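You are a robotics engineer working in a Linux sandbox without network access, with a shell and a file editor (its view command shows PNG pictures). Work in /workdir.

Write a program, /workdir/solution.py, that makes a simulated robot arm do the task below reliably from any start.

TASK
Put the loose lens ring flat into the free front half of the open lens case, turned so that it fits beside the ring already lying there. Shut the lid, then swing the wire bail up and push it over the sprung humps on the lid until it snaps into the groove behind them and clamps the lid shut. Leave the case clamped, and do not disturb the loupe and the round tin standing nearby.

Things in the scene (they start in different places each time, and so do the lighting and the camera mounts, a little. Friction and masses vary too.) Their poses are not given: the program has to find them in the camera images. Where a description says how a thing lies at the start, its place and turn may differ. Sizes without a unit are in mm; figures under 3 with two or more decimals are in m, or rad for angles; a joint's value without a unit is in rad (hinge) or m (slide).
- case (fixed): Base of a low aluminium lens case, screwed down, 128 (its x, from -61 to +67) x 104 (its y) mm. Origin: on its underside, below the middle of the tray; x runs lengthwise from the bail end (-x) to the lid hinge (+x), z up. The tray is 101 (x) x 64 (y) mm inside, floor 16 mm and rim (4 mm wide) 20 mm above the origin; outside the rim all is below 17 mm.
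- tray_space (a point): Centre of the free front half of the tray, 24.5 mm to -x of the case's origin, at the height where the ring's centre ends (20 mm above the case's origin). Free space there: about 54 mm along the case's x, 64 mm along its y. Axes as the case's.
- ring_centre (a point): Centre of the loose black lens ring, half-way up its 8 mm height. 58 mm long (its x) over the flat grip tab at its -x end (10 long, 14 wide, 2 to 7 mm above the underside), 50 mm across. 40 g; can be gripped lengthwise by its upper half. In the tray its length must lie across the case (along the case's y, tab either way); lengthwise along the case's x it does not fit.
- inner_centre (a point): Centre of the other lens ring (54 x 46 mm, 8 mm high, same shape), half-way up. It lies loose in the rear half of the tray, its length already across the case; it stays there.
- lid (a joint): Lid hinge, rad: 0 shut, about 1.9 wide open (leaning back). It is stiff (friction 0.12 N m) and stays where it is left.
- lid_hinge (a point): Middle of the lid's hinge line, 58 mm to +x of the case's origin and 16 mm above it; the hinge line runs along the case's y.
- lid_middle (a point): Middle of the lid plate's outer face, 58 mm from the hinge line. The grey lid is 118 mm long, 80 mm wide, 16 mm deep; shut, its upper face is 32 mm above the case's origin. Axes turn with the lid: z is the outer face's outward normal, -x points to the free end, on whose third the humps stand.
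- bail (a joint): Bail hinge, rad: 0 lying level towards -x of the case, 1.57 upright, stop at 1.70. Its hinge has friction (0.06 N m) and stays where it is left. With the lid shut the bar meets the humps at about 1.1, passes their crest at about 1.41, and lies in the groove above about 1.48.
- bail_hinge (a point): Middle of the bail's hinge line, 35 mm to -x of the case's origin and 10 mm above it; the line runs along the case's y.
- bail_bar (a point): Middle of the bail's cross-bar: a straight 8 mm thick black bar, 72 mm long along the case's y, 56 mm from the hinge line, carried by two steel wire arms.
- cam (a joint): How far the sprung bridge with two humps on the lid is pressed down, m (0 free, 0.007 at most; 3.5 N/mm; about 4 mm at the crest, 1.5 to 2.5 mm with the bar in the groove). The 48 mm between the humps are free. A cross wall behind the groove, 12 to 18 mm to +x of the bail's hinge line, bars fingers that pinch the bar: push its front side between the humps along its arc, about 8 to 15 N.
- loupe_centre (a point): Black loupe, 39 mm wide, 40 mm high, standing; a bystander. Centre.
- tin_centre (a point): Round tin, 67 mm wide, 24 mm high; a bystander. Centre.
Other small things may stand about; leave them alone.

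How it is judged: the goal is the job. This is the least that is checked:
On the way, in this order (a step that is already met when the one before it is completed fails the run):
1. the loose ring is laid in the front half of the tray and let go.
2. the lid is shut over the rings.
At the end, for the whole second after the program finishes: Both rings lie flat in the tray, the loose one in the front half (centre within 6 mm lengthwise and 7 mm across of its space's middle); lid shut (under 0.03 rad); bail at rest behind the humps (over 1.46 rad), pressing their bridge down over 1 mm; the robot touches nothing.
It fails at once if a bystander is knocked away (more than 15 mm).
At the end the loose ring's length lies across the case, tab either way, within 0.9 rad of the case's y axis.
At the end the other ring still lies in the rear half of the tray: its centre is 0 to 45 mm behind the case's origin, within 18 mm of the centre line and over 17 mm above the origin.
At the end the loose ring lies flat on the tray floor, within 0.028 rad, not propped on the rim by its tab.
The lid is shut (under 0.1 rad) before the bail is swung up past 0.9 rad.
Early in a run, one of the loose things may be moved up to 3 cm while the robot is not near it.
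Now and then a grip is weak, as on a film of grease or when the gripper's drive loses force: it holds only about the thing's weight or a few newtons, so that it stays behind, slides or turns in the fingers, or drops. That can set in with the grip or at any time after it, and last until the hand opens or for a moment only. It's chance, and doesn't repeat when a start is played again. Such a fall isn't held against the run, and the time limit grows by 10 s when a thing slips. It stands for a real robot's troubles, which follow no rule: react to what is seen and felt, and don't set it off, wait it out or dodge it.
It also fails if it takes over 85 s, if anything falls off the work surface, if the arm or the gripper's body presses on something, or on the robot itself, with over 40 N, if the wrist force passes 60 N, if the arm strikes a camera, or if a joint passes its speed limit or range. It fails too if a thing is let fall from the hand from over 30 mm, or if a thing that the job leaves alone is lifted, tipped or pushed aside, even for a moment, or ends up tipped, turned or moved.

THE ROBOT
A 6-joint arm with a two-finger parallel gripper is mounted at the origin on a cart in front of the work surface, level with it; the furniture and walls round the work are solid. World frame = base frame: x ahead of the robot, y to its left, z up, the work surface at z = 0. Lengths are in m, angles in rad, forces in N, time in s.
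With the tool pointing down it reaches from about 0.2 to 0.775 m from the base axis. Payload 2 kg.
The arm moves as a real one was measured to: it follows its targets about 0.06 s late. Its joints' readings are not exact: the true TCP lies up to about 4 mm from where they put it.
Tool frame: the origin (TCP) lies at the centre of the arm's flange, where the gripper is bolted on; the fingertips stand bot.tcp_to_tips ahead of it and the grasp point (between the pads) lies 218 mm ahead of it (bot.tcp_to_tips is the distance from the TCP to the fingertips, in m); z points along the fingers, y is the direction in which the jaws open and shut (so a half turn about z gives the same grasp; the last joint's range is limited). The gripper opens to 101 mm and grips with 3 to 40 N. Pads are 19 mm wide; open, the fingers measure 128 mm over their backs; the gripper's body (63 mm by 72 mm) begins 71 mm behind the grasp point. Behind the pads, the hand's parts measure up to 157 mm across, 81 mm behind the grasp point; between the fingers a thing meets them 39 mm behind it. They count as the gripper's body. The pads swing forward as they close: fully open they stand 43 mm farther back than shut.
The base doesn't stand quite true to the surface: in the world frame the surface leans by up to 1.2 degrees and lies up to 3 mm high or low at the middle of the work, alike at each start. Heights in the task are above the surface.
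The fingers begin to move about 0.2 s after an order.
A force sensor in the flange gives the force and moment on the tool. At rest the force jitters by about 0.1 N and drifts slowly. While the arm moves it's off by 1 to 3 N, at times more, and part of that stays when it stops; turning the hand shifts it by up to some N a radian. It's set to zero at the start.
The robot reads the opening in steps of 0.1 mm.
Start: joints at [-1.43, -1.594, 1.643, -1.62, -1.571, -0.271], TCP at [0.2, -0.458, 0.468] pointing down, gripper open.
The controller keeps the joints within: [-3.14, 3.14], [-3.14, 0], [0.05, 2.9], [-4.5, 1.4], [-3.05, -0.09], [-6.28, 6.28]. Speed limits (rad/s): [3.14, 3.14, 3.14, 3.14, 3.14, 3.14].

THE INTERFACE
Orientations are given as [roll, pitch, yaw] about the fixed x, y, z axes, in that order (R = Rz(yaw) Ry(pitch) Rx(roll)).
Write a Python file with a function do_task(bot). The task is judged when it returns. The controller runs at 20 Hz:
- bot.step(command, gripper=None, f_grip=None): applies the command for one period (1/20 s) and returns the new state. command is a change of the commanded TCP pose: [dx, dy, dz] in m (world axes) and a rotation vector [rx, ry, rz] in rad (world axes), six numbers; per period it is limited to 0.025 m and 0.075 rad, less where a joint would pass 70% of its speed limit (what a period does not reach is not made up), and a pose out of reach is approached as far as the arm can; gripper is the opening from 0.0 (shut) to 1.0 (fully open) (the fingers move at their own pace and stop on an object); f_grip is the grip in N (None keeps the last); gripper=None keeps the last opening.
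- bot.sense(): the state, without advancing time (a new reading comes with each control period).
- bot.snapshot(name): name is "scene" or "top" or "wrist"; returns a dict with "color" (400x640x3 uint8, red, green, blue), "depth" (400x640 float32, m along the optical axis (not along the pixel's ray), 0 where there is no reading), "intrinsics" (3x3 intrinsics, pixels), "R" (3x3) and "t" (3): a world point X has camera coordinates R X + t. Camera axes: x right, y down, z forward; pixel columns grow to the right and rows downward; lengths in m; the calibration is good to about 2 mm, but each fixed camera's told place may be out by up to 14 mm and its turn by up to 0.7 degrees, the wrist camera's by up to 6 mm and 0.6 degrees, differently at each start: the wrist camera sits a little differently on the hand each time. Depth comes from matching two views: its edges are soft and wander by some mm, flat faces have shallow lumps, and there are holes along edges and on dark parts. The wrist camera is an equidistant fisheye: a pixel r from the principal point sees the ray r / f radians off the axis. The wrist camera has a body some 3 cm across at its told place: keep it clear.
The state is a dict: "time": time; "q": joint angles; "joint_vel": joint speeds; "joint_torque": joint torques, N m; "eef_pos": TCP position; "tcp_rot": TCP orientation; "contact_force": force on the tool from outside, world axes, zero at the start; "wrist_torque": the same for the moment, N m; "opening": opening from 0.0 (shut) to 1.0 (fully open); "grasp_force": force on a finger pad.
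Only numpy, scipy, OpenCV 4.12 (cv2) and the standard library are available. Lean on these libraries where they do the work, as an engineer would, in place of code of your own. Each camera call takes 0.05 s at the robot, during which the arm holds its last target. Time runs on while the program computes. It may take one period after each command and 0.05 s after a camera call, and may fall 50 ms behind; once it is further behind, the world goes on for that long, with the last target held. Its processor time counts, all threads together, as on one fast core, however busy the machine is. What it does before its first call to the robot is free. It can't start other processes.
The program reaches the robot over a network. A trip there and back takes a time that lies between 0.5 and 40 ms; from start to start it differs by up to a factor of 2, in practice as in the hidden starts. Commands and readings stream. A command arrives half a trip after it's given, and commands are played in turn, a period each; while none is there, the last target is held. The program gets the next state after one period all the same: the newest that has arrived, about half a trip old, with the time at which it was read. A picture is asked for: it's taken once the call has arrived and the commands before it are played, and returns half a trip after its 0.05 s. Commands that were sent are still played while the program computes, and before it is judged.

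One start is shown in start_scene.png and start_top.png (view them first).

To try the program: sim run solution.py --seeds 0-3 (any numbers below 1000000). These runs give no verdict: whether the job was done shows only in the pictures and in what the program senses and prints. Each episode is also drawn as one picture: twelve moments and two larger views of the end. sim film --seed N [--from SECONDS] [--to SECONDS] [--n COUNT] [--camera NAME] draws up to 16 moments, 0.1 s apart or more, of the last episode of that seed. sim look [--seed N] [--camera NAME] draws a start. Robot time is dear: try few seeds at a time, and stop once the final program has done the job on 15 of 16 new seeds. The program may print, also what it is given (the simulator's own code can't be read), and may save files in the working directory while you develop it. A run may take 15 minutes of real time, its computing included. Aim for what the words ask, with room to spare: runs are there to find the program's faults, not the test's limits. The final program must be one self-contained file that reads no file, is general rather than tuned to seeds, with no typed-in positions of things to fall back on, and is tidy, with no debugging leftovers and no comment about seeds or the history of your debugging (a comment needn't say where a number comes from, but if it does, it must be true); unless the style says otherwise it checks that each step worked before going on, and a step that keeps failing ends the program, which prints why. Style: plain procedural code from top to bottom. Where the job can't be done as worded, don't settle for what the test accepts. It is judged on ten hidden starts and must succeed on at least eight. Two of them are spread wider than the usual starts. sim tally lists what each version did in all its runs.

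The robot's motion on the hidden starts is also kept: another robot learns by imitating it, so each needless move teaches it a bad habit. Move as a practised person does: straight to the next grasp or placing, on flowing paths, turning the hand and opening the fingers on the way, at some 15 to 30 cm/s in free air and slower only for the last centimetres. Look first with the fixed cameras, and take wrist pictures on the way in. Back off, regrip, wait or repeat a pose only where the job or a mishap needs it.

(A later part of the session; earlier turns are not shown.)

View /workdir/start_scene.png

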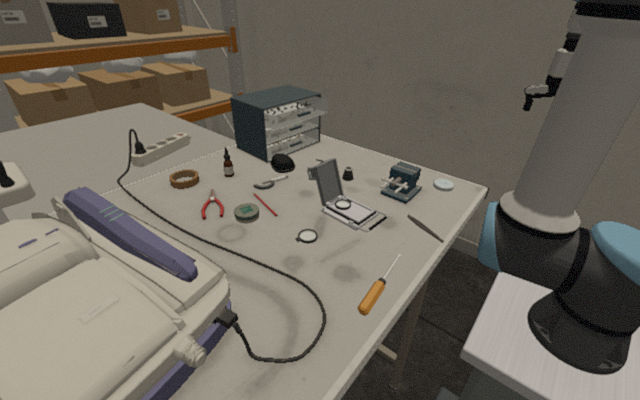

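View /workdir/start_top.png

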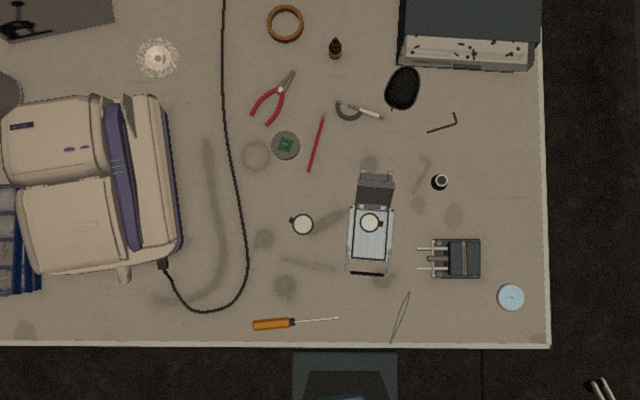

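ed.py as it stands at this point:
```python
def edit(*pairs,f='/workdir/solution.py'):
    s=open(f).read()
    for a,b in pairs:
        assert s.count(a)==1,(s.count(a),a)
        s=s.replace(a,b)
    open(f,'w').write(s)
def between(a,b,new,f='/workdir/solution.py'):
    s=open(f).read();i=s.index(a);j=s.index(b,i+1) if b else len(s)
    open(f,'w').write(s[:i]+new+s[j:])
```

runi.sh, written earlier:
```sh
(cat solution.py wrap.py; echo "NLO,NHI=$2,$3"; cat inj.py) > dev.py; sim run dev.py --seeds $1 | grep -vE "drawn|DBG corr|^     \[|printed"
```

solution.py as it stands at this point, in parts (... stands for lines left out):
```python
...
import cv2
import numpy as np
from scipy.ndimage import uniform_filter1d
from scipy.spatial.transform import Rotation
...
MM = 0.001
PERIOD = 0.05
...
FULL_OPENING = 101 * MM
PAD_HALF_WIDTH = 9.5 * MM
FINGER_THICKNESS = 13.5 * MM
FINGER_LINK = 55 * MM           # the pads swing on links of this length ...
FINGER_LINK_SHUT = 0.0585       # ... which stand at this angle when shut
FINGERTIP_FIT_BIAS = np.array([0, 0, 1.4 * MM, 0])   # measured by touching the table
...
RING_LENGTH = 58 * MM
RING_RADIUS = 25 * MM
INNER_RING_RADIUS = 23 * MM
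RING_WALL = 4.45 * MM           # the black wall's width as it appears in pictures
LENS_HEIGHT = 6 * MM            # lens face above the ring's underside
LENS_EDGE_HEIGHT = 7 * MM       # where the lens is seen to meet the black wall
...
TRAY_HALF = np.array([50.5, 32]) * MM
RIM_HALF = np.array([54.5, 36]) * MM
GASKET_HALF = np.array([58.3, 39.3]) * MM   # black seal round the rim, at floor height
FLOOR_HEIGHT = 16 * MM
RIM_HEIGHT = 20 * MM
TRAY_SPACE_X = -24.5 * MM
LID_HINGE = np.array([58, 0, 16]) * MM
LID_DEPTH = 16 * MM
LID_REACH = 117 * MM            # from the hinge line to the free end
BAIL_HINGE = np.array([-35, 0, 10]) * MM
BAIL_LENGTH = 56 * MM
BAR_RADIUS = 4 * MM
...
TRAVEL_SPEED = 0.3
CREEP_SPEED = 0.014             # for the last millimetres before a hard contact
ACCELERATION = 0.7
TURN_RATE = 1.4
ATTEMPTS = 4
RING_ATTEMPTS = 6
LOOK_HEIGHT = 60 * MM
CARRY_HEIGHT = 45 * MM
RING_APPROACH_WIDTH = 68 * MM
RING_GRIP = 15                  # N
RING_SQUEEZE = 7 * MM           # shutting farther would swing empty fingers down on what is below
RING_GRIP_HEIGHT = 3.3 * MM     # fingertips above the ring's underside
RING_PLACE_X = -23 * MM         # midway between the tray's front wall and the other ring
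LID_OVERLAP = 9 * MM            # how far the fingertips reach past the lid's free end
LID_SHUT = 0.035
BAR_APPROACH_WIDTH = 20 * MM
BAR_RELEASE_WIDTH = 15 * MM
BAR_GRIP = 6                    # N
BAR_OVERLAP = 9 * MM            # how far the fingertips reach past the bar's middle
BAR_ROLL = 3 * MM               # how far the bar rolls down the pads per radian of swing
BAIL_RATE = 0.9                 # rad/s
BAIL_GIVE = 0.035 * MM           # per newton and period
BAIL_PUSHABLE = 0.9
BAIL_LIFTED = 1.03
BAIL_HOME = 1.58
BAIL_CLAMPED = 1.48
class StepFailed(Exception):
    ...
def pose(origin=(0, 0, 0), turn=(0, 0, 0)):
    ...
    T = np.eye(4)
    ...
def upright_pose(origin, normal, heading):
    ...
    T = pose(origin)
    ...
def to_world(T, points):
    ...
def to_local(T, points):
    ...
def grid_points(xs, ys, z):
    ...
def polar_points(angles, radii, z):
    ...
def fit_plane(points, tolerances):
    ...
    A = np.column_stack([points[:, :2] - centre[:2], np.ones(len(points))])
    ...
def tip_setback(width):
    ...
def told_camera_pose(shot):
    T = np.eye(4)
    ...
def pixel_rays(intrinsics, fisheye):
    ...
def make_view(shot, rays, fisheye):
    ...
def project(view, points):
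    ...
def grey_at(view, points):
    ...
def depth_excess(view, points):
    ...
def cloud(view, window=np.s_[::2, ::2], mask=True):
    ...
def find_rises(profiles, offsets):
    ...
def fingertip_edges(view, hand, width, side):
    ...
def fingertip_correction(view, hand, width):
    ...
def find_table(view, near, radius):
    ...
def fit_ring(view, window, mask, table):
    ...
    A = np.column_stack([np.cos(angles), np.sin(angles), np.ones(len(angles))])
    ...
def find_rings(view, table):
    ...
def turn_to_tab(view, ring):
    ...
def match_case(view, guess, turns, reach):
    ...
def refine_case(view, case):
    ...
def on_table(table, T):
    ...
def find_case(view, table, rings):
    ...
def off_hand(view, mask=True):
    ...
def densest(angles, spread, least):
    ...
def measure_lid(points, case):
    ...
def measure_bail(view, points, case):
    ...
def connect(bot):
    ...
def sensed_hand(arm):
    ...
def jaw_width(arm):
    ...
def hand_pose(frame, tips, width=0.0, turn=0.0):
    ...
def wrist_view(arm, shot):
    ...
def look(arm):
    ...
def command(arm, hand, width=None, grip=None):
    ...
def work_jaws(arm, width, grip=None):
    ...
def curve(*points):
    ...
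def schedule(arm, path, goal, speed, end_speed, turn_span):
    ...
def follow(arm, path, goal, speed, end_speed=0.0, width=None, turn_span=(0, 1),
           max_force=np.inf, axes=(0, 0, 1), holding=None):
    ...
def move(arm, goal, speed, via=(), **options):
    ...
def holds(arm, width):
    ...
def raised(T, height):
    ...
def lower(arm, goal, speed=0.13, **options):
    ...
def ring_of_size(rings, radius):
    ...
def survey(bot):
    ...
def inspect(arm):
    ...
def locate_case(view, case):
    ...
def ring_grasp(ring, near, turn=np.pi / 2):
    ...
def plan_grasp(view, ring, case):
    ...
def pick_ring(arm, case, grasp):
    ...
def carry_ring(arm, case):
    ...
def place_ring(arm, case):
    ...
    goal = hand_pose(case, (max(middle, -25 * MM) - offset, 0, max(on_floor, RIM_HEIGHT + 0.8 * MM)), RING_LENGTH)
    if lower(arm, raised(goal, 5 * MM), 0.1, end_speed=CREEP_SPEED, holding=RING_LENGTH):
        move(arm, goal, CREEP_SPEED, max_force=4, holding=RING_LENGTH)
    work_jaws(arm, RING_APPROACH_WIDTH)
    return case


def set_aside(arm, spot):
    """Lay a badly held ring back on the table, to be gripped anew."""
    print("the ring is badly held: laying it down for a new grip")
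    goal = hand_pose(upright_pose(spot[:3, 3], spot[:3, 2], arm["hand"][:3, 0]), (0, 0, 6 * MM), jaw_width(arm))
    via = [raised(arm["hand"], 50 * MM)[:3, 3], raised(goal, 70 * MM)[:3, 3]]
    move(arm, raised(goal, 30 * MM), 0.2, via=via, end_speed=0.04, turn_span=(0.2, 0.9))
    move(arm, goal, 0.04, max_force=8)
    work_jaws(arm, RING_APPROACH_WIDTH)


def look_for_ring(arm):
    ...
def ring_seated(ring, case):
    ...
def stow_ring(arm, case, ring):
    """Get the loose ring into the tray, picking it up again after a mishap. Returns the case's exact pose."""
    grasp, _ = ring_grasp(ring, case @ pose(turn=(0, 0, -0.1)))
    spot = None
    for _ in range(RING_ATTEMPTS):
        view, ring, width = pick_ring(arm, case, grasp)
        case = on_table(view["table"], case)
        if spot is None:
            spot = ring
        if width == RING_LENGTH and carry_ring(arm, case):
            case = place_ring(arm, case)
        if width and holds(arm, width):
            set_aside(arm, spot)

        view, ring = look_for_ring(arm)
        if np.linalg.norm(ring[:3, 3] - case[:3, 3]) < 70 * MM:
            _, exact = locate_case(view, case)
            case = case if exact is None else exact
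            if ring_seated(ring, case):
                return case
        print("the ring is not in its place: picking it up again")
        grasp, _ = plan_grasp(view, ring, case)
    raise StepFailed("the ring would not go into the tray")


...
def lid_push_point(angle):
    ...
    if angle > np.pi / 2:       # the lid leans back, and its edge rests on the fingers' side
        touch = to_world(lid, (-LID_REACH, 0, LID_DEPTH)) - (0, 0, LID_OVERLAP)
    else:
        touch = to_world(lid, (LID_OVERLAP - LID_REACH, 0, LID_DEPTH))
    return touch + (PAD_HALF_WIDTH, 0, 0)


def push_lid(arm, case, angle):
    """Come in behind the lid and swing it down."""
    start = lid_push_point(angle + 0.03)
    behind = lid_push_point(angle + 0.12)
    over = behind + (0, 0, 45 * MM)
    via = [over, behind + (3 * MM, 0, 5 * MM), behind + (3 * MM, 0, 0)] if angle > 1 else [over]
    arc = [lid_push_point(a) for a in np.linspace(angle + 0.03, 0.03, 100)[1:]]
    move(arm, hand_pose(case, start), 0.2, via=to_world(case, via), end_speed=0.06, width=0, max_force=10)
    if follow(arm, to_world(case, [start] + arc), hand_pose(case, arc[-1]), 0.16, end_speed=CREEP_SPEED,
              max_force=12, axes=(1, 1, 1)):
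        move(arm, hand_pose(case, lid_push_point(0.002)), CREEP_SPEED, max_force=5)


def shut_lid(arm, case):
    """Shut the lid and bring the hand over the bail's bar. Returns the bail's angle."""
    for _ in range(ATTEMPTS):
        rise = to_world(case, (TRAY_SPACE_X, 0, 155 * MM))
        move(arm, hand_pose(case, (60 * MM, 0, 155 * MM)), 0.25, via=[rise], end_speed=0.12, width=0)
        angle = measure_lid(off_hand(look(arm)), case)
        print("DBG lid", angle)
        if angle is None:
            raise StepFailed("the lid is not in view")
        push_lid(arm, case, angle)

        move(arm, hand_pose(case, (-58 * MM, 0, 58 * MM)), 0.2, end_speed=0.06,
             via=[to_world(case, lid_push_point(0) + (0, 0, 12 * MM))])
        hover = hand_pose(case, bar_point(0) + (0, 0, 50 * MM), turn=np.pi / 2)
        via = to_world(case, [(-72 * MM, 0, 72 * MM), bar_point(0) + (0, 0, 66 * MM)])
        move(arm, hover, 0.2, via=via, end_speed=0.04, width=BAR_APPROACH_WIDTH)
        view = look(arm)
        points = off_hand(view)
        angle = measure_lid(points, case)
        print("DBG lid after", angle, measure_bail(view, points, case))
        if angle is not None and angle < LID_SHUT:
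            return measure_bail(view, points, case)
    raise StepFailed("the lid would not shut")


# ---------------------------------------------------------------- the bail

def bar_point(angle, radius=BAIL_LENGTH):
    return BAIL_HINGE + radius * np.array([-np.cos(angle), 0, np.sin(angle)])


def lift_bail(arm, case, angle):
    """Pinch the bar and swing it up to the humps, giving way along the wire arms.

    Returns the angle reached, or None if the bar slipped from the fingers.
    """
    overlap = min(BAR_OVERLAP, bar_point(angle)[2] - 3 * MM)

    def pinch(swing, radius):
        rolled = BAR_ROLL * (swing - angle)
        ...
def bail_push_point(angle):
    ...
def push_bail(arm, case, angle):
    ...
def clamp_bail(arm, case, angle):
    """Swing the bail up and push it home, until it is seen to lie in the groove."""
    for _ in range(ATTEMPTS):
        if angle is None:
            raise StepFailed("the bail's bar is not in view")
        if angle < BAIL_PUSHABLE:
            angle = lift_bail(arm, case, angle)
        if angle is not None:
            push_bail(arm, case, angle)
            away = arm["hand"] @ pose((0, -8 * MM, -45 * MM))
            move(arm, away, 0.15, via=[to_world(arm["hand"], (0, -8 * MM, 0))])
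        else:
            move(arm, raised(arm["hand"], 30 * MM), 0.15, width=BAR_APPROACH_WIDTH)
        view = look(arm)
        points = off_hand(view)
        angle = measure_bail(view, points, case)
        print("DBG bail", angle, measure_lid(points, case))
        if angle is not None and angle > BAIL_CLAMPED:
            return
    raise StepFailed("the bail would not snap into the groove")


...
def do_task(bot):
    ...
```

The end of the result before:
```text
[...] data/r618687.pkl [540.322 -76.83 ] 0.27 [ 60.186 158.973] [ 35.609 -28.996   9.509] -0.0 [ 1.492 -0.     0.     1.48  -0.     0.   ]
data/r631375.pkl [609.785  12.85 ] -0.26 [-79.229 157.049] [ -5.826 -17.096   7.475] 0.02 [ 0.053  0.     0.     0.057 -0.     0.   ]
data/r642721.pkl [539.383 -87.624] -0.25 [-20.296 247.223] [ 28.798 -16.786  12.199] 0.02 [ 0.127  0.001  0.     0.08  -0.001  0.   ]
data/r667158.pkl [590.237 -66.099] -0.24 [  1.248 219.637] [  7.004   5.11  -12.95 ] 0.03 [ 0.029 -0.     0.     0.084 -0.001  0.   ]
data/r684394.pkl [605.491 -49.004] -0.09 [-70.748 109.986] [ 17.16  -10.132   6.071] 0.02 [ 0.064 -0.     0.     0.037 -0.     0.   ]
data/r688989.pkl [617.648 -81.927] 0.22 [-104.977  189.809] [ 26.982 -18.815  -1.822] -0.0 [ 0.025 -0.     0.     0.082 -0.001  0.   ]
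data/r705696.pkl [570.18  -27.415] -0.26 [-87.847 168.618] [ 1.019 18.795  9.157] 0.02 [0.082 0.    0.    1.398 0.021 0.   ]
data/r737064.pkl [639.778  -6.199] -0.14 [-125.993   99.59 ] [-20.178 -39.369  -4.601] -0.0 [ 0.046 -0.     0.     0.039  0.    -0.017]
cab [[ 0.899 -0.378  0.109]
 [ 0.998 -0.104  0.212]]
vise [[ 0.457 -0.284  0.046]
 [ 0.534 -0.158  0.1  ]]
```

```bash
cd /workdir; python3 - <<'E'
from ed import *
edit(('''def set_aside(arm, spot):
    """Lay a badly held ring back on the table, to be gripped anew."""
    print("the ring is badly held: laying it down for a new grip")
    goal = hand_pose(upright_pose(spot[:3, 3], spot[:3, 2], arm["hand"][:3, 0]), (0, 0, 6 * MM), jaw_width(arm))
''','''def set_aside(arm, case, spot):
    """Lay a badly held ring down where it first lay, but clear of the case, to be gripped anew."""
    print("the ring is badly held: laying it down for a new grip")
    x, y, _ = to_local(case, spot[:3, 3])
    free = to_world(case, (x, np.copysign(max(abs(y), 110 * MM), y), 0))
    place = on_table(spot, upright_pose(free, spot[:3, 2], arm["hand"][:3, 0]))
    goal = hand_pose(place, (0, 0, 6 * MM), jaw_width(arm))
'''),("set_aside(arm, spot)\n","set_aside(arm, case, spot)\n"),
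('''        if spot is None:
            spot = ring
''','''        if spot is None and ring is not None:
            spot = on_table(view["table"], ring)
'''))
E
sh runi.sh 19-24 17 32
```

```text
seed 19: ran (23.37 s, 0.06 s of it while the program computed)
  peaks (forces smoothed over 0.04 s; joint_speed as a share of its limit): {'wrist_N': 10.2, 'joint_speed': 0.52}
    inject 22 3
    DBG held [-0.802  4.386 -6.532] 0.0019691482682882427 0.05744375 [-24.439  20.663  37.449]
    DBG seated [-19.801  16.066  18.43 ] [-0.007 -0.085] [-0.077 -0.993]
    the ring is not in its place: picking it up again
    DBG held [-0.954  4.363 -6.529] 0.0019250353633763016 0.05744375 [-27.939   0.59   37.658]
    DBG seated [-23.295  -0.447  15.86 ] [-0.002  0.001] [-0.021 -1.   ]
    DBG lid 1.7696441051672722
    DBG lid after 0.0019651703968301543 0.09407221618922221
    DBG lift 1 1 0 0 0 0 0 1 56.0 13.8
    DBG bail 0.20668492582919634 0.0018768375527930398
    DBG lift 1 1 0 0 0 0 0 1 1 1 0 0 0 0 -1 0 0 2 3 3 4 5 5 5 5 5 4 3 4 3 57.06 7.3
    DBG bail 1.5574553323546234 0.3711210397965276
    done: the ring is in the case, the lid is shut and the bail is in the groove
    log 631375
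seed 20: ran (19.8 s)
  peaks (forces smoothed over 0.04 s; joint_speed as a share of its limit): {'wrist_N': 10.36, 'joint_speed': 0.45}
    inject 28 5
    DBG held [ 0.004 -4.138 -6.304] 0.004033524467799835 0.05732651785714286 [-33.882  -9.679  36.816]
    DBG seated [-23.541   0.47   15.822] [-0.001 -0.002] [-0.013  1.   ]
    DBG lid 1.8346166598765496
    DBG lid after -0.0010648778365474065 0.2104709905781316
    DBG lift -2 -1 -3 -3 -3 -3 -2 -2 -1 1 55.79 13.6
    DBG bail 0.4395133899025751 -0.0015984893264731348
    DBG lift -2 -1 -3 -3 -3 -3 -2 -2 -1 1 0 0 -2 -2 -2 -2 -1 0 1 3 4 5 6 5 5 3 2 56.71 7.3
    DBG bail 1.5623406357078449 0.3663467460388625
    done: the ring is in the case, the lid is shut and the bail is in the groove
    log 251615
seed 21: ran (19.99 s, 0.05 s of it while the program computed)
  peaks (forces smoothed over 0.04 s; joint_speed as a share of its limit): {'wrist_N': 13.54, 'joint_speed': 0.44}
    inject 28 8
    DBG held [-0.611  4.387 -6.224] 0.0016111088175653704 0.05744375 [-22.133  17.754  37.385]
    DBG seated [-22.343  -0.663  15.864] [ 0.006 -0.006] [-0.008 -1.   ]
    DBG lid 1.83717782351942
    DBG lid after 0.004544619307592035 0.23178989015360807
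    DBG lift -1 -1 -2 -2 -2 -3 -2 -1 0 1 2 3 0 55.96 13.8
    DBG bail 0.6768613250701618 0.003255356597426151
    DBG lift -1 -1 -2 -2 -2 -3 -2 -1 0 1 2 3 0 5 4 2 0 1 2 3 5 6 6 4 56.84 7.4
    DBG bail 1.57899554554804 0.37388402531735765
    done: the ring is in the case, the lid is shut and the bail is in the groove
    log 304498
seed 22: ran (23.22 s)
  peaks (forces smoothed over 0.04 s; joint_speed as a share of its limit): {'wrist_N': 10.03, 'joint_speed': 0.44}
    inject 22 8
    DBG held [-0.201 -4.332 -6.804] 0.006995508149729325 0.057560982142857146 [-35.326  -2.497  37.242]
    DBG seated [-30.897  -2.202  18.157] [ 0.1   -0.002] [-0.089  0.996]
    the ring is not in its place: picking it up again
    DBG held [-0.423 -4.349 -6.62 ] 0.012265436619982252 0.057560982142857146 [-28.246  -0.085  37.678]
    DBG seated [-22.963   0.272  16.057] [0.004 0.001] [-0.004  1.   ]
    DBG lid 1.8284028684071914
    DBG lid after 0.0035786232942557755 0.11850923507258712
    DBG lift 0 0 0 -1 0 -1 -1 0 0 1 2 2 2 56.07 13.1
    DBG bail 0.5728189005219916 0.003606567235957231
    DBG lift 0 0 0 -1 0 -1 -1 0 0 1 2 2 2 4 4 2 1 0 1 2 3 5 6 6 6 5 3 57.05 7.4
    DBG bail 1.5637359874689694 0.37540768660111346
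    done: the ring is in the case, the lid is shut and the bail is in the groove
    log 365991
seed 23: ran (26.85 s, 0.05 s of it while the program computed)
  peaks (forces smoothed over 0.04 s; joint_speed as a share of its limit): {'wrist_N': 12.17, 'joint_speed': 0.5}
    inject 28 13
    the ring is badly held: laying it down for a new grip
    the ring is not in its place: picking it up again
    DBG seated [-26.085  -8.168  18.021] [0.082 0.018] [0.019 1.   ]
    the ring is not in its place: picking it up again
    DBG held [ 0.243 -4.239 -6.208] 0.0031439549347528984 0.05744375 [-28.691  -0.311  37.683]
    DBG seated [-23.199   0.344  15.94 ] [ 0.005 -0.001] [0.003 1.   ]
    DBG lid 1.7505455655958317
    DBG lid after 0.001261604820801815 0.24245702968508032
    DBG lift -2 -2 -3 -3 -3 -3 -2 -1 0 0 2 4 5 6 7 7 7 1 56.69 13.6
    DBG bail 0.9188327026257495 0.00035280018633311594
    DBG bail 1.574566093606019 0.37189171318496983
    done: the ring is in the case, the lid is shut and the bail is in the groove
    log 069556
seed 24: ran (26.18 s, 0.07 s of it while the program computed)
  peaks (forces smoothed over 0.04 s; joint_speed as a share of its limit): {'wrist_N': 10.33, 'joint_speed': 0.45}
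    inject 24 5
    the ring is not in its place: picking it up again
    DBG held [-0.349 -4.182 -6.382] 0.003649655091693494 0.05744375 [-39.154  17.491  36.478]
    DBG seated [-35.646  16.158  19.842] [-0.001  0.004] [-0.023  1.   ]
    the ring is not in its place: picking it up again
    DBG held [-0.268 -4.233 -6.566] 0.009259245997433089 0.057560982142857146 [-28.38    0.213  37.792]
    DBG seated [-22.845   0.249  15.884] [-0.001 -0.002] [-0.009  1.   ]
    DBG lid 1.891117680836397
    DBG lid after 0.001432132900554467 0.17808716535441393
    DBG lift 0 0 -1 -1 -1 -1 -1 0 0 0 56.0 13.8
    DBG bail 0.41898384115044474 0.0016665444613431918
    DBG lift 0 0 -1 -1 -1 -1 -1 0 0 0 2 2 0 0 0 0 1 2 3 4 5 5 6 5 4 3 2 56.89 7.3
    DBG bail 1.5626219956000567 0.36961835375354324
    done: the ring is in the case, the lid is shut and the bail is in the groove
    log 677107
6 run
```

```bash
cd /workdir; python3 - <<'E'
from ed import *
edit(('''    move(arm, raised(goal, 30 * MM), 0.2, via=via, end_speed=0.04, turn_span=(0.2, 0.9))
    move(arm, goal, 0.04, max_force=8)
    work_jaws(arm, RING_APPROACH_WIDTH)
''','''    if move(arm, raised(goal, 30 * MM), 0.2, via=via, end_speed=0.04, turn_span=(0.2, 0.9), holding=jaw_width(arm)):
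        move(arm, goal, 0.04, max_force=8)
        work_jaws(arm, RING_APPROACH_WIDTH)
'''),
('''        if angle is None:
            raise StepFailed("the bail's bar is not in view")
        if angle < BAIL_PUSHABLE:
''','''        if angle is not None and angle < BAIL_PUSHABLE:
'''),
('raise StepFailed("the bail would not snap into the groove")','raise StepFailed("the bail is not seen to snap into the groove")'))
between("def push_lid","# ---------------------------------------------------------------- the bail",'''def push_lid(arm, case, angle):
    """Come in behind the lid and swing it down; False if something stopped the hand on the way."""
    arc = [lid_push_point(a) for a in np.linspace(angle + 0.03, 0.03, 100)]
    behind = lid_push_point(angle + 0.12)
    via = [behind + (0, 0, 45 * MM)]
    if angle > 1:
        via += [behind + (3 * MM, 0, 5 * MM), behind + (3 * MM, 0, 0)]
    if not (move(arm, hand_pose(case, arc[0]), 0.2, via=to_world(case, via), end_speed=0.06, max_force=10)
            and follow(arm, to_world(case, arc), hand_pose(case, arc[-1]), 0.16, end_speed=CREEP_SPEED,
                       max_force=12, axes=(1, 1, 1))):
        return False
    move(arm, hand_pose(case, lid_push_point(0.002)), CREEP_SPEED, max_force=5)
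    return True


def go_to_bar(arm, case):
    """Leave the shut lid between its humps, then turn the jaws across the bar and hover over it."""
    move(arm, hand_pose(case, (-58 * MM, 0, 58 * MM)), 0.2, end_speed=0.06,
         via=[to_world(case, lid_push_point(0) + (0, 0, 12 * MM))])
    hover = hand_pose(case, bar_point(0) + (0, 0, 50 * MM), turn=np.pi / 2)
    via = to_world(case, [(-72 * MM, 0, 72 * MM), bar_point(0) + (0, 0, 66 * MM)])
    move(arm, hover, 0.2, via=via, end_speed=0.04, width=BAR_APPROACH_WIDTH)


def shut_lid(arm, case):
    """Shut the lid, and check that from above the bail's bar. Returns the bail's angle seen from there."""
    angle = None
    for _ in range(ATTEMPTS):
        above = hand_pose(case, (60 * MM, 0, OVER_LID_HEIGHT))
        move(arm, above, 0.25, via=[[*arm["hand"][:2, 3], above[2, 3]]], end_speed=0.12, width=0)
        seen = measure_lid(off_hand(look(arm)), case)
        angle = angle if seen is None else seen
        if angle is None:
            raise StepFailed("the lid is not in view")
        if push_lid(arm, case, angle):
            go_to_bar(arm, case)
            view = look(arm)
            points = off_hand(view)
            angle = measure_lid(points, case)
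            if angle is not None and angle < LID_SHUT:
                return measure_bail(view, points, case)
        else:
            angle = 0.0
        print("the lid is not shut: pushing it again")
    raise StepFailed("the lid would not shut")


''')
edit(("        else:\n            angle = 0.0\n",""),("    angle = None\n    for _ in range(ATTEMPTS):\n        above","    angle = None\n    for _ in range(ATTEMPTS):\n        above"),
("LID_SHUT = 0.035","OVER_LID_HEIGHT = 155 * MM\nLID_SHUT = 0.025"),
('''        if angle is not None and angle > BAIL_CLAMPED:
            return
''','''        if angle is not None and angle > BAIL_CLAMPED:
            return
        print("the bail is not in the groove: trying again")
'''))
s=open('solution.py').read()
open('solution.py','w').write(''.join(l for l in s.splitlines(True) if 'DBG' not in l))
E
cat solution.py; awk 'length>120{print FILENAME": "FNR}' solution.py
```

```text
"""Lay the loose lens ring in the lens case, shut the lid and clamp it with the bail.

Poses are 4x4 matrices in the world frame and lengths are in metres. The "hand" pose has
the tool's axes and lies where the tips of the shut fingers are.
"""
import cv2
import numpy as np
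from scipy.ndimage import uniform_filter1d
from scipy.spatial.transform import Rotation

cv2.setNumThreads(1)
MM = 0.001
PERIOD = 0.05

# Gripper
FULL_OPENING = 101 * MM
PAD_HALF_WIDTH = 9.5 * MM
FINGER_THICKNESS = 13.5 * MM
FINGER_LINK = 55 * MM           # the pads swing on links of this length ...
FINGER_LINK_SHUT = 0.0585       # ... which stand at this angle when shut
FINGERTIP_FIT_BIAS = np.array([0, 0, 1.4 * MM, 0])   # measured by touching the table

# Rings
RING_LENGTH = 58 * MM
RING_RADIUS = 25 * MM
INNER_RING_RADIUS = 23 * MM
RING_WALL = 4.45 * MM           # the black wall's width as it appears in pictures
LENS_HEIGHT = 6 * MM            # lens face above the ring's underside
LENS_EDGE_HEIGHT = 7 * MM       # where the lens is seen to meet the black wall

# Case, in its own frame
TRAY_HALF = np.array([50.5, 32]) * MM
RIM_HALF = np.array([54.5, 36]) * MM
GASKET_HALF = np.array([58.3, 39.3]) * MM   # black seal round the rim, at floor height
FLOOR_HEIGHT = 16 * MM
RIM_HEIGHT = 20 * MM
TRAY_SPACE_X = -24.5 * MM
LID_HINGE = np.array([58, 0, 16]) * MM
LID_DEPTH = 16 * MM
LID_REACH = 117 * MM            # from the hinge line to the free end
BAIL_HINGE = np.array([-35, 0, 10]) * MM
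BAIL_LENGTH = 56 * MM
BAR_RADIUS = 4 * MM

# Motion
TRAVEL_SPEED = 0.3
CREEP_SPEED = 0.014             # for the last millimetres before a hard contact
ACCELERATION = 0.7
TURN_RATE = 1.4
ATTEMPTS = 4
RING_ATTEMPTS = 6

LOOK_HEIGHT = 60 * MM
CARRY_HEIGHT = 45 * MM
RING_APPROACH_WIDTH = 68 * MM
RING_GRIP = 15                  # N
RING_SQUEEZE = 7 * MM           # shutting farther would swing empty fingers down on what is below
RING_GRIP_HEIGHT = 3.3 * MM     # fingertips above the ring's underside
RING_PLACE_X = -23 * MM         # midway between the tray's front wall and the other ring
LID_OVERLAP = 9 * MM            # how far the fingertips reach past the lid's free end
OVER_LID_HEIGHT = 155 * MM
LID_SHUT = 0.025
BAR_APPROACH_WIDTH = 20 * MM
BAR_RELEASE_WIDTH = 15 * MM
BAR_GRIP = 6                    # N
BAR_OVERLAP = 9 * MM            # how far the fingertips reach past the bar's middle
BAR_ROLL = 3 * MM               # how far the bar rolls down the pads per radian of swing
BAIL_RATE = 0.9                 # rad/s
BAIL_GIVE = 0.035 * MM           # per newton and period
BAIL_PUSHABLE = 0.9
BAIL_LIFTED = 1.03
BAIL_HOME = 1.58
BAIL_CLAMPED = 1.48


class StepFailed(Exception):
    """A step of the job cannot be completed."""


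# ---------------------------------------------------------------- geometry

def pose(origin=(0, 0, 0), turn=(0, 0, 0)):
    """Pose from an origin and a rotation vector."""
    T = np.eye(4)
    T[:3, :3] = Rotation.from_rotvec(turn).as_matrix()
    T[:3, 3] = origin
    return T


def upright_pose(origin, normal, heading):
    """Pose with its z along the normal and its x as near to the heading as can be."""
    y = np.cross(normal, heading)
    y /= np.linalg.norm(y)
    T = pose(origin)
    T[:3, :3] = np.column_stack([np.cross(y, normal), y, normal])
    return T


def to_world(T, points):
    return np.asarray(points) @ T[:3, :3].T + T[:3, 3]


def to_local(T, points):
    return (np.asarray(points) - T[:3, 3]) @ T[:3, :3]


def grid_points(xs, ys, z):
    x, y = np.meshgrid(xs, ys)
    return np.dstack([x, y, np.full_like(x, z)])


def polar_points(angles, radii, z):
    r, a = np.meshgrid(radii, angles)
    return np.dstack([r * np.cos(a), r * np.sin(a), np.full_like(r, z)])


def fit_plane(points, tolerances):
    """Pose of the plane that most points lie in; each tolerance is one round of trimming."""
    centre = np.median(points, axis=0)
    A = np.column_stack([points[:, :2] - centre[:2], np.ones(len(points))])
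    fit = np.array([0, 0, centre[2]])
    for tolerance in tolerances:
        keep = np.abs(A @ fit - points[:, 2]) < tolerance
        fit = np.linalg.lstsq(A[keep], points[keep, 2], rcond=None)[0]
    normal = np.array([-fit[0], -fit[1], 1])
    return upright_pose([*centre[:2], fit[2]], normal / np.linalg.norm(normal), (1, 0, 0))


def tip_setback(width):
    """How far the fingertips stand behind their shut position at this opening."""
    link = np.arcsin(np.sin(FINGER_LINK_SHUT) + width / 2 / FINGER_LINK)
    return FINGER_LINK * (np.cos(FINGER_LINK_SHUT) - np.cos(link))


# ---------------------------------------------------------------- pictures

def told_camera_pose(shot):
    T = np.eye(4)
    T[:3, :3] = shot["R"].T
    T[:3, 3] = -shot["R"].T @ shot["t"]
    return T


def pixel_rays(intrinsics, fisheye):
    """Every pixel's ray, scaled to unit depth."""
    v, u = np.mgrid[:400, :640].astype(np.float32)
    x, y = (u - intrinsics[0, 2]) / intrinsics[0, 0], (v - intrinsics[1, 2]) / intrinsics[1, 1]
    r = np.hypot(x, y) + 1e-9
    stretch = np.tan(r) / r if fisheye else 1
    return np.dstack([x * stretch, y * stretch, np.ones_like(x)]).astype(np.float32)


def make_view(shot, rays, fisheye):
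    return {"grey": cv2.cvtColor(shot["color"], cv2.COLOR_RGB2GRAY).astype(np.float32),
            "depth": shot["depth"], "intrinsics": shot["intrinsics"], "rays": rays,
            "fisheye": fisheye, "camera": told_camera_pose(shot)}


def project(view, points):
    p = to_local(view["camera"], points)
    r = np.hypot(p[..., :1], p[..., 1:2]) + 1e-12
    scale = np.arctan2(r, p[..., 2:]) / r if view["fisheye"] else 1 / p[..., 2:]
    return p[..., :2] * scale * view["intrinsics"][0, 0] + view["intrinsics"][:2, 2]


def grey_at(view, points):
    """Brightness at a two-dimensional array of world points."""
    return cv2.remap(view["grey"], project(view, points).astype(np.float32), None,
                     cv2.INTER_LINEAR, borderMode=cv2.BORDER_REPLICATE)


def depth_excess(view, points):
    """How far behind each of a two-dimensional array of world points the seen surface lies; 0 if unknown."""
    depth = cv2.remap(view["depth"], project(view, points).astype(np.float32), None, cv2.INTER_NEAREST)
    return np.where(depth > 0, depth - to_local(view["camera"], points)[..., 2], 0)


def cloud(view, window=np.s_[::2, ::2], mask=True):
    """World points of the pixels in a window that have a depth reading."""
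    depth = view["depth"][window]
    valid = (depth > 0) & mask
    return to_world(view["camera"], view["rays"][window][valid] * depth[valid, None])


def find_rises(profiles, offsets):
    """Place and steepness of the sharpest dark-to-bright step in each row."""
    slope = np.gradient(cv2.GaussianBlur(profiles, (7, 1), 1.5), axis=1)
    rows = np.arange(len(slope))
    peak = slope[:, 1:-1].argmax(axis=1) + 1
    before, top, after = (slope[rows, peak + k] for k in (-1, 0, 1))
    shift = np.clip(0.5 * (before - after) / np.minimum(before - 2 * top + after, -1e-6), -1, 1)
    return offsets[peak] + shift * (offsets[1] - offsets[0]), top


def fingertip_edges(view, hand, width, side):
    """One fingertip's front and inner edge: (true point, seen point, outward normal) in hand axes."""
    z = -tip_setback(width)
    along = np.linspace(0, 1, 12)[:, None]
    front = np.array([PAD_HALF_WIDTH, side * (width / 2 + 5.5 * MM), z]) + along * [0, side * 4 * MM, 0]
    inner = np.array([-6 * MM, side * width / 2, z]) + along * [12 * MM, 0, 0]
    edges = [(front, np.array([1, 0, 0])), (inner, np.array([0, -side, 0]))]

    # Slide a pattern that is dark on the tip and bright beside it over the picture, then refine.
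    shifts = grid_points(np.arange(-13, 14) * MM, np.arange(-13, 14) * MM, 0).reshape(-1, 1, 3)
    dark, bright = (grey_at(view, to_world(hand, np.vstack([p[::3] + gap * n for p, n in edges]) + shifts))
                    for gap in (-1.2 * MM, 1.2 * MM))
    shift = shifts[np.log((bright + 10) / (dark + 10)).mean(axis=1).argmax(), 0]
    offsets = np.arange(-2.6, 2.7, 0.2) * MM
    found = []
    for points, normal in edges:
        profiles = grey_at(view, to_world(hand, points[:, None] + shift + offsets[:, None] * normal))
        edge, _ = find_rises(profiles, offsets)
        clean = (profiles[:, -1] > 1.3 * profiles[:, 0] + 5) & (np.abs(edge - np.median(edge)) < 0.35 * MM)
        if clean.sum() >= 7:
            point = points[clean].mean(axis=0)
            found.append((point, point + shift + edge[clean].mean() * normal, normal))
    return found


def fingertip_correction(view, hand, width):
    """Shift (hand axes) and roll about the line of sight that put the wrist camera where it really sits.

    Returns None if the fingertips don't stand out cleanly against the background.
    """
    edges = fingertip_edges(view, hand, width, -1) + fingertip_edges(view, hand, width, 1)
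    if len(edges) < 4:
        return None
    camera = to_local(hand, view["camera"][:3, 3])
    A, errors = [], []
    for point, seen, normal in edges:
        ray = seen - camera
        gain = normal - np.array([0, 0, ray @ normal / ray[2]])
        A.append([*gain, gain @ np.cross(camera / np.linalg.norm(camera), seen)])
        errors.append((point - seen) @ normal)
    return np.linalg.solve(A, errors) - FINGERTIP_FIT_BIAS


# ---------------------------------------------------------------- finding things

def find_table(view, near, radius):
    points = cloud(view, np.s_[::5, ::5])
    close = (np.linalg.norm(points[:, :2] - near[:2], axis=1) < radius) & (np.abs(points[:, 2]) < 0.04)
    if close.sum() < 200:
        raise StepFailed("the work surface is not in view")
    noise = 1.5 * MM if view["fisheye"] else 5 * MM
    return fit_plane(points[close], [10 * MM, 3 * noise, 2 * noise, noise, noise])


def fit_ring(view, window, mask, table):
    """Underside pose and outer radius of the ring round a bright patch, or None if it is no ring."""
    points = cloud(view, window, mask)
    if len(points) < 40:
        return None
    if view["fisheye"]:
        lens = fit_plane(points, [30 * MM, 4 * MM, 2 * MM])
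    else:
        lens = upright_pose(np.median(points, axis=0), table[:3, 2], (1, 0, 0))
    ring = lens @ pose((0, 0, -LENS_HEIGHT))
    angles = np.linspace(0, 2 * np.pi, 48, endpoint=False)
    radii = np.arange(26, 14, -0.3) * MM
    A = np.column_stack([np.cos(angles), np.sin(angles), np.ones(len(angles))])
    for _ in range(2):
        profiles = grey_at(view, to_world(ring, polar_points(angles, radii, LENS_EDGE_HEIGHT)))
        edge, _ = find_rises(profiles, radii)
        keep = profiles.min(axis=1) < 0.88 * profiles[:, -1]
        for tolerance in (3 * MM, 1.5 * MM, 1 * MM):
            fit = np.linalg.lstsq(A[keep], edge[keep], rcond=None)[0]
            keep &= np.abs(A @ fit - edge) < tolerance
            if keep.mean() < 0.6:
                return None
        ring = ring @ pose((fit[0], fit[1], 0))
    return {"pose": ring, "radius": fit[2] + RING_WALL}


def find_rings(view, table):
    """All lens rings in a view: bright discs closed in by a dark wall, which a smudged camera may pale."""
    grey = cv2.GaussianBlur(view["grey"], (3, 3), 0) if view["fisheye"] else view["grey"]
    size = 25 if view["fisheye"] else 7
    brightest = cv2.dilate(grey, np.ones((size, size), np.uint8))
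    rings = []
    for level in (0.6, 0.73, 0.85):
        light = grey > level * brightest
        _, labels, stats, _ = cv2.connectedComponentsWithStats(light.astype(np.uint8), connectivity=4)
        for label in 1 + np.flatnonzero((stats[1:, 4] > 100) & (stats[1:, 4] < 12000)):
            x, y, w, h, area = stats[label]
            window = np.s_[y:y + h, x:x + w]
            patch = (labels[window] == label).astype(np.uint8)
            width = max(w, h) * np.median(view["depth"][window][patch > 0]) / view["intrinsics"][0, 0]
            known = any(x < u < x + w and y < v < y + h for u, v in (ring["pixel"] for ring in rings))
            if known or area < 0.5 * w * h or not 25 * MM < width < 52 * MM:
                continue
            margin = max(w, h) // 8 | 1
            core = cv2.erode(patch, np.ones((margin, margin), np.uint8), borderValue=0)
            ring = fit_ring(view, window, core > 0, table)
            if ring and INNER_RING_RADIUS - 1 * MM < ring["radius"] < RING_RADIUS + 1 * MM:
                rings.append({**ring, "pixel": (x + w / 2, y + h / 2)})
    return rings


def turn_to_tab(view, ring):
    """The ring's pose turned so that the tab, a dark raised patch outside the wall, lies at its -x end."""
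    angles = np.radians(np.arange(0, 360, 1.0))
    points = to_world(ring["pose"], polar_points(angles, ring["radius"] + np.linspace(1.5, 7, 12) * MM, 6.5 * MM))
    bare = np.log(grey_at(view, points) + 20)
    if view["fisheye"]:
        bare += 0.6 * np.minimum(np.abs(depth_excess(view, points)) / (4 * MM), 1)
    shade = np.maximum(bare[:, :6].mean(axis=1), bare[:, 6:].mean(axis=1))
    tab = uniform_filter1d(shade, 27, mode="wrap")
    flank = uniform_filter1d(shade, 9, mode="wrap")
    contrast = np.minimum(np.roll(flank, 22), np.roll(flank, -22)) - tab
    coarse = contrast.argmax()
    near = (coarse + np.arange(-8, 9)) % 360
    return ring["pose"] @ pose(turn=(0, 0, angles[near[tab[near].argmin()]] + np.pi))


def match_case(view, guess, turns, reach):
    """Coarse case pose: the best match of the black gasket between the bright rim and base."""
    cell = 1.5 * MM
    xs, ys = np.arange(-42, 43) * cell, np.arange(-30, 31) * cell
    x, y, _ = np.moveaxis(grid_points(xs, ys, 0), 2, 0)
    outside = np.maximum(np.abs(x) - RIM_HALF[0], np.abs(y) - RIM_HALF[1]) - 2 * MM
    template = np.exp(-0.5 * (outside / (1.5 * MM)) ** 2).astype(np.float32)
    pad = int(reach / cell)
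    area = grid_points(np.arange(-42 - pad, 43 + pad) * cell, np.arange(-30 - pad, 31 + pad) * cell, FLOOR_HEIGHT)
    best_score, best = -1, None
    for turn in turns:
        frame = guess @ pose(turn=(0, 0, turn))
        points = to_world(frame, area)
        lines = cv2.morphologyEx(grey_at(view, points), cv2.MORPH_BLACKHAT, np.ones((5, 5), np.uint8))
        if view["fisheye"]:
            lines[np.abs(depth_excess(view, points)) > 5 * MM] = 0
        _, score, _, (col, row) = cv2.minMaxLoc(cv2.matchTemplate(lines, template, cv2.TM_CCOEFF_NORMED))
        if score > best_score:
            best_score, best = score, frame @ pose(((col - pad) * cell, (row - pad) * cell, 0))
    return best, best_score


def refine_case(view, case):
    """Fit the case to the middle of the gasket's visible stretches; None if too little shows."""
    sides = []
    for sign in (-1, 1):
        sides += [((x, 0), (0, sign)) for x in np.linspace(-50, 50, 34) * MM]
        sides += [((0, y), (sign, 0)) for y in np.linspace(-32, 32, 24) * MM]
    along, normal = (np.array(column) for column in zip(*sides))
    rear = normal[:, 0] > 0     # there the lid covers the gasket's outer edge, so the inner one is used
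    offsets = np.arange(-5, 5.1, 0.25) * MM
< truncated lines 347-592 >
..., table, rings), ring_of_size(rings, RING_RADIUS)
        if case is not None and ring is not None:
            return case, on_table(table, turn_to_tab(view, ring))
    raise StepFailed("the top camera does not show both the open case and the loose ring")


def inspect(arm):
    """A wrist view with the table and the rings found in it, and the loose ring's pose (None if unseen)."""
    view = look(arm)
    view["table"] = find_table(view, view["hand"][:3, 3], 0.2)
    view["rings"] = find_rings(view, view["table"])
    ring = ring_of_size(view["rings"], RING_RADIUS)
    if ring is None:
        return view, None
    ring = turn_to_tab(view, ring)
    lies_flat = to_local(view["table"], ring[:3, 3])[2] < 0.8 * MM
    return view, on_table(view["table"], ring) if lies_flat else ring


def locate_case(view, case):
    """The case's rough and exact pose from a wrist view; the exact one is None if too little shows."""
    rough, _ = match_case(view, on_table(view["table"], case), (-0.03, 0, 0.03), 36 * MM)
    return rough, refine_case(view, rough)


def ring_grasp(ring, near, turn=np.pi / 2):
    """Hand pose and width that grip the ring's upper half (lengthwise by default), headed like a pose."""
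    width = RING_LENGTH if turn == np.pi / 2 else 2 * RING_RADIUS
    middle = (RING_RADIUS - width / 2, 0, RING_GRIP_HEIGHT)
    grasps = [hand_pose(ring, middle, width, angle) for angle in (turn, turn - np.pi)]
    return max(grasps, key=lambda grasp: grasp[:3, 0] @ near[:3, 0]), width


def plan_grasp(view, ring, case):
    """A grasp that leaves room for the hand: lengthwise if possible, else across the ring."""
    step = cv2.morphologyEx(view["depth"], cv2.MORPH_GRADIENT, np.ones((3, 3), np.uint8))[::2, ::2]
    lid = grid_points(np.arange(16, 135, 4) * MM, np.arange(-40, 41, 4) * MM, LID_HINGE[0])[..., ::-1]
    obstacles = np.vstack([off_hand(view, step < 7 * MM), to_world(case, lid.reshape(-1, 3))])
    obstacles = obstacles[np.linalg.norm(obstacles[:, :2] - ring[:2, 3], axis=1) < 0.12]
    for turn in (np.pi / 2, 0, 0.35, -0.35, 0.7, -0.7):
        grasp, width = ring_grasp(ring, view["hand"], turn)
        x, y, z = to_local(grasp, obstacles).T
        x, beside, height = np.abs(x), np.abs(y) - width / 2, -z - tip_setback(width)
        under_tips = (x < PAD_HALF_WIDTH + 1 * MM) & (beside > 2.5 * MM) & (beside < 16 * MM) & (height < 40 * MM)
        at_links = (x < 16 * MM) & (beside < 38 * MM) & (height > 40 * MM) & (height < 110 * MM)
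        lift = np.sort(np.concatenate([height[under_tips], np.zeros(6)]))[-6]
        if lift < 2.5 * MM and at_links.sum() < 6 and ring[2, 2] > 0.8:
            return grasp @ pose((0, 0, -lift)), width
    raise StepFailed("the ring lies where the fingers cannot get at it")


def pick_ring(arm, case, grasp):
    """Fly to a rough grasp, look at the ring on the way down and grip it.

    Returns the view, the ring's pose before the grip and the gripped width (None if it was missed).
    """
    hover = raised(grasp, LOOK_HEIGHT)
    cruise = [*hover[:2, 3], max(arm["hand"][2, 3], hover[2, 3] + 10 * MM)]
    move(arm, hover, TRAVEL_SPEED, via=[cruise], end_speed=0.05, width=RING_APPROACH_WIDTH, turn_span=(0, 0.95))
    view, ring = inspect(arm)
    if ring is None or not arm["corrections"]:
        return view, ring, None
    grasp, width = plan_grasp(view, ring, case)
    if not lower(arm, grasp):
        return view, ring, None
    work_jaws(arm, width - RING_SQUEEZE, RING_GRIP)
    return view, ring, width if holds(arm, width) else None


def carry_ring(arm, case):
    """Carry the ring to above the tray; False if it slipped out on the way."""
    hover = hand_pose(case, (TRAY_SPACE_X - 4 * MM, 0, CARRY_HEIGHT), RING_LENGTH)
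    x, y, _ = to_local(case, arm["hand"][:3, 3])
    via = [[*arm["hand"][:2, 3], hover[2, 3] + 25 * MM],
           to_world(case, (min((x + TRAY_SPACE_X) / 2, TRAY_SPACE_X), 0.6 * y, CARRY_HEIGHT + 5 * MM)),
           raised(hover, 15 * MM)[:3, 3]]
    return move(arm, hover, 0.22, via=via, end_speed=0.03, turn_span=(0.05, 0.95), holding=RING_LENGTH)


def place_ring(arm, case):
    """Line the held ring up with the tray from a picture, set it down and let go. Returns the case's pose.

    A ring that has turned far in the fingers stays there.
    """
    for _ in range(ATTEMPTS):
        view, ring = inspect(arm)
        rough, case = locate_case(view, case)
        if case is not None:
            break
        case = rough
        move(arm, hand_pose(case, (TRAY_SPACE_X - 8 * MM, 0, CARRY_HEIGHT), RING_LENGTH), 0.1)
    else:
        raise StepFailed("the tray cannot be made out in the wrist view")
    if ring is None or not holds(arm, RING_LENGTH):
        return case
    offset, _, hang = to_local(view["hand"], ring[:3, 3])
    slant = np.linalg.norm(ring[:3, 2] @ view["hand"][:3, :2])
    if slant > 0.3 or abs(offset) > 9 * MM or hang > 5 * MM:
        return case

    middle = RING_PLACE_X
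    inner = ring_of_size(view["rings"], INNER_RING_RADIUS)
    if inner is not None:
        middle = min(middle, (to_local(case, inner["pose"][:3, 3])[0] - INNER_RING_RADIUS - TRAY_HALF[0]) / 2)
    on_floor = FLOOR_HEIGHT + hang + tip_setback(RING_LENGTH) + slant * RING_RADIUS
    goal = hand_pose(case, (max(middle, -25 * MM) - offset, 0, max(on_floor, RIM_HEIGHT + 0.8 * MM)), RING_LENGTH)
    if lower(arm, raised(goal, 5 * MM), 0.1, end_speed=CREEP_SPEED, holding=RING_LENGTH):
        move(arm, goal, CREEP_SPEED, max_force=4, holding=RING_LENGTH)
    work_jaws(arm, RING_APPROACH_WIDTH)
    return case


def set_aside(arm, case, spot):
    """Lay a badly held ring down where it first lay, but clear of the case, to be gripped anew."""
    print("the ring is badly held: laying it down for a new grip")
    x, y, _ = to_local(case, spot[:3, 3])
    free = to_world(case, (x, np.copysign(max(abs(y), 110 * MM), y), 0))
    place = on_table(spot, upright_pose(free, spot[:3, 2], arm["hand"][:3, 0]))
    goal = hand_pose(place, (0, 0, 6 * MM), jaw_width(arm))
    via = [raised(arm["hand"], 50 * MM)[:3, 3], raised(goal, 70 * MM)[:3, 3]]
    if move(arm, raised(goal, 30 * MM), 0.2, via=via, end_speed=0.04, turn_span=(0.2, 0.9), holding=jaw_width(arm)):
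        move(arm, goal, 0.04, max_force=8)
        work_jaws(arm, RING_APPROACH_WIDTH)


def look_for_ring(arm):
    """Rise from where the ring was let go or lost and find it, from farther off if need be."""
    for back, rise in ((0, 50 * MM), (50 * MM, 50 * MM), (50 * MM, 60 * MM)):
        goal = raised(arm["hand"] @ pose((-back, 0, 0)), rise)
        move(arm, goal, 0.2, via=[raised(arm["hand"], rise / 2)[:3, 3]], end_speed=0.08, width=RING_APPROACH_WIDTH)
        view, ring = inspect(arm)
        if ring is not None:
            return view, ring
    raise StepFailed("the loose ring is nowhere to be seen")


def ring_seated(ring, case):
    """Whether the ring lies flat on the floor of the tray's front half, its length across the case."""
    ring = np.linalg.inv(case) @ ring
    x, y, z = to_world(ring, (RING_RADIUS - RING_LENGTH / 2, 0, 0))
    return (abs(x - TRAY_SPACE_X) < 4 * MM and abs(y) < 4 * MM and abs(z - FLOOR_HEIGHT) < 0.7 * MM
            and np.hypot(*ring[:2, 2]) < 0.022 and abs(ring[0, 0]) < 0.5)


def stow_ring(arm, case, ring):
    """Get the loose ring into the tray, picking it up again after a mishap. Returns the case's exact pose."""
    grasp, _ = ring_grasp(ring, case @ pose(turn=(0, 0, -0.1)))
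    spot = None
    for _ in range(RING_ATTEMPTS):
        view, ring, width = pick_ring(arm, case, grasp)
        case = on_table(view["table"], case)
        if spot is None and ring is not None:
            spot = on_table(view["table"], ring)
        if width == RING_LENGTH and carry_ring(arm, case):
            case = place_ring(arm, case)
        if width and holds(arm, width):
            set_aside(arm, case, spot)

        view, ring = look_for_ring(arm)
        if np.linalg.norm(ring[:3, 3] - case[:3, 3]) < 70 * MM:
            _, exact = locate_case(view, case)
            case = case if exact is None else exact
            if ring_seated(ring, case):
                return case
        print("the ring is not in its place: picking it up again")
        grasp, _ = plan_grasp(view, ring, case)
    raise StepFailed("the ring would not go into the tray")


# ---------------------------------------------------------------- the lid

def lid_push_point(angle):
    """Where the shut fingertips are (case frame) when they bear on the lid's free end between the humps."""
    lid = pose(LID_HINGE, (0, angle, 0))
    if angle > np.pi / 2:       # the lid leans back, and its edge rests on the fingers' side
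        touch = to_world(lid, (-LID_REACH, 0, LID_DEPTH)) - (0, 0, LID_OVERLAP)
    else:
        touch = to_world(lid, (LID_OVERLAP - LID_REACH, 0, LID_DEPTH))
    return touch + (PAD_HALF_WIDTH, 0, 0)


def push_lid(arm, case, angle):
    """Come in behind the lid and swing it down; False if something stopped the hand on the way."""
    arc = [lid_push_point(a) for a in np.linspace(angle + 0.03, 0.03, 100)]
    behind = lid_push_point(angle + 0.12)
    via = [behind + (0, 0, 45 * MM)]
    if angle > 1:
        via += [behind + (3 * MM, 0, 5 * MM), behind + (3 * MM, 0, 0)]
    if not (move(arm, hand_pose(case, arc[0]), 0.2, via=to_world(case, via), end_speed=0.06, max_force=10)
            and follow(arm, to_world(case, arc), hand_pose(case, arc[-1]), 0.16, end_speed=CREEP_SPEED,
                       max_force=12, axes=(1, 1, 1))):
        return False
    move(arm, hand_pose(case, lid_push_point(0.002)), CREEP_SPEED, max_force=5)
    return True


def go_to_bar(arm, case):
    """Leave the shut lid between its humps, then turn the jaws across the bar and hover over it."""
    move(arm, hand_pose(case, (-58 * MM, 0, 58 * MM)), 0.2, end_speed=0.06,
         via=[to_world(case, lid_push_point(0) + (0, 0, 12 * MM))])
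    hover = hand_pose(case, bar_point(0) + (0, 0, 50 * MM), turn=np.pi / 2)
    via = to_world(case, [(-72 * MM, 0, 72 * MM), bar_point(0) + (0, 0, 66 * MM)])
    move(arm, hover, 0.2, via=via, end_speed=0.04, width=BAR_APPROACH_WIDTH)


def shut_lid(arm, case):
    """Shut the lid, and check that from above the bail's bar. Returns the bail's angle seen from there."""
    angle = None
    for _ in range(ATTEMPTS):
        above = hand_pose(case, (60 * MM, 0, OVER_LID_HEIGHT))
        move(arm, above, 0.25, via=[[*arm["hand"][:2, 3], above[2, 3]]], end_speed=0.12, width=0)
        seen = measure_lid(off_hand(look(arm)), case)
        angle = angle if seen is None else seen
        if angle is None:
            raise StepFailed("the lid is not in view")
        if push_lid(arm, case, angle):
            go_to_bar(arm, case)
            view = look(arm)
            points = off_hand(view)
            angle = measure_lid(points, case)
            if angle is not None and angle < LID_SHUT:
                return measure_bail(view, points, case)
        print("the lid is not shut: pushing it again")
    raise StepFailed("the lid would not shut")


# ---------------------------------------------------------------- the bail

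def bar_point(angle, radius=BAIL_LENGTH):
    return BAIL_HINGE + radius * np.array([-np.cos(angle), 0, np.sin(angle)])


def lift_bail(arm, case, angle):
    """Pinch the bar and swing it up to the humps, giving way along the wire arms.

    Returns the angle reached, or None if the bar slipped from the fingers.
    """
    overlap = min(BAR_OVERLAP, bar_point(angle)[2] - 3 * MM)

    def pinch(swing, radius):
        rolled = BAR_ROLL * (swing - angle)
        return hand_pose(case, bar_point(swing, radius) - (0, 0, overlap - rolled), 2 * BAR_RADIUS, np.pi / 2)

    lower(arm, pinch(angle, BAIL_LENGTH))
    bias = arm["state"]["contact_force"]
    work_jaws(arm, 0, BAR_GRIP)
    radius, held = BAIL_LENGTH, True
    periods = int((BAIL_LIFTED - angle) / BAIL_RATE / PERIOD) + 4
    for share in np.linspace(0, 1, periods + 1)[1:]:
        swing = angle + (BAIL_LIFTED - angle) * share * share * (3 - 2 * share)
        force = (arm["state"]["contact_force"] - bias) @ case[:3, :3]
        held = holds(arm, 2 * BAR_RADIUS) and np.linalg.norm(force) < 30
        if not held:
            break
        outward = force @ (-np.cos(swing), 0, np.sin(swing))
        radius += BAIL_GIVE * (outward - np.clip(outward, -1.5, 1.5))
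        command(arm, pinch(swing, radius))
    work_jaws(arm, BAR_RELEASE_WIDTH)
    return np.arccos(radius * np.cos(BAIL_LIFTED) / BAIL_LENGTH) if held else None


def bail_push_point(angle):
    """Where the shut fingertips are (case frame) when a finger's back bears on the bar's front."""
    rise = 1.5 * BAR_RADIUS * (angle - BAIL_LIFTED)     # outruns the turning bar, so that friction helps
    return bar_point(angle) - (BAR_RADIUS + FINGER_THICKNESS, 0, BAR_OVERLAP - rise)


def push_bail(arm, case, angle):
    """Step over the bar to its front side and push it along its arc into the groove."""
    clear = arm["hand"].copy()
    clear[2, 3] = max(clear[2, 3], to_world(case, bar_point(angle) + (0, 0, 6 * MM))[2])
    move(arm, clear, 0.1, end_speed=0.06)
    start = bail_push_point(angle) - (3 * MM, 0, 0)
    via = [raised(clear, 8 * MM)[:3, 3], *to_world(case, [start + (-8 * MM, 0, 28 * MM), start + (-8 * MM, 0, 0)])]
    move(arm, hand_pose(case, start, turn=np.pi / 2), 0.12, via=via, end_speed=0.04, width=0, max_force=10)
    arc = [start] + [bail_push_point(a) for a in np.linspace(angle, BAIL_HOME, 60)]
    follow(arm, to_world(case, arc), hand_pose(case, arc[-1], turn=np.pi / 2), 0.04, max_force=32, axes=(1, 1, 1))


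def clamp_bail(arm, case, angle):
    """Swing the bail up and push it home, until it is seen to lie in the groove."""
    for _ in range(ATTEMPTS):
        if angle is not None and angle < BAIL_PUSHABLE:
            angle = lift_bail(arm, case, angle)
        if angle is not None:
            push_bail(arm, case, angle)
            away = arm["hand"] @ pose((0, -8 * MM, -45 * MM))
            move(arm, away, 0.15, via=[to_world(arm["hand"], (0, -8 * MM, 0))])
        else:
            move(arm, raised(arm["hand"], 30 * MM), 0.15, width=BAR_APPROACH_WIDTH)
        view = look(arm)
        points = off_hand(view)
        angle = measure_bail(view, points, case)
        if angle is not None and angle > BAIL_CLAMPED:
            return
        print("the bail is not in the groove: trying again")
    raise StepFailed("the bail is not seen to snap into the groove")


# ---------------------------------------------------------------- the job

def do_task(bot):
    try:
        arm = connect(bot)
        case, ring = survey(bot)
        case = stow_ring(arm, case, ring)
        bail = shut_lid(arm, case)
        clamp_bail(arm, case, bail)
        print("done: the ring is in the case, the lid is shut and the bail is in the groove")
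    except StepFailed as failure:
        print("giving up:", failure)
solution.py: 531
```

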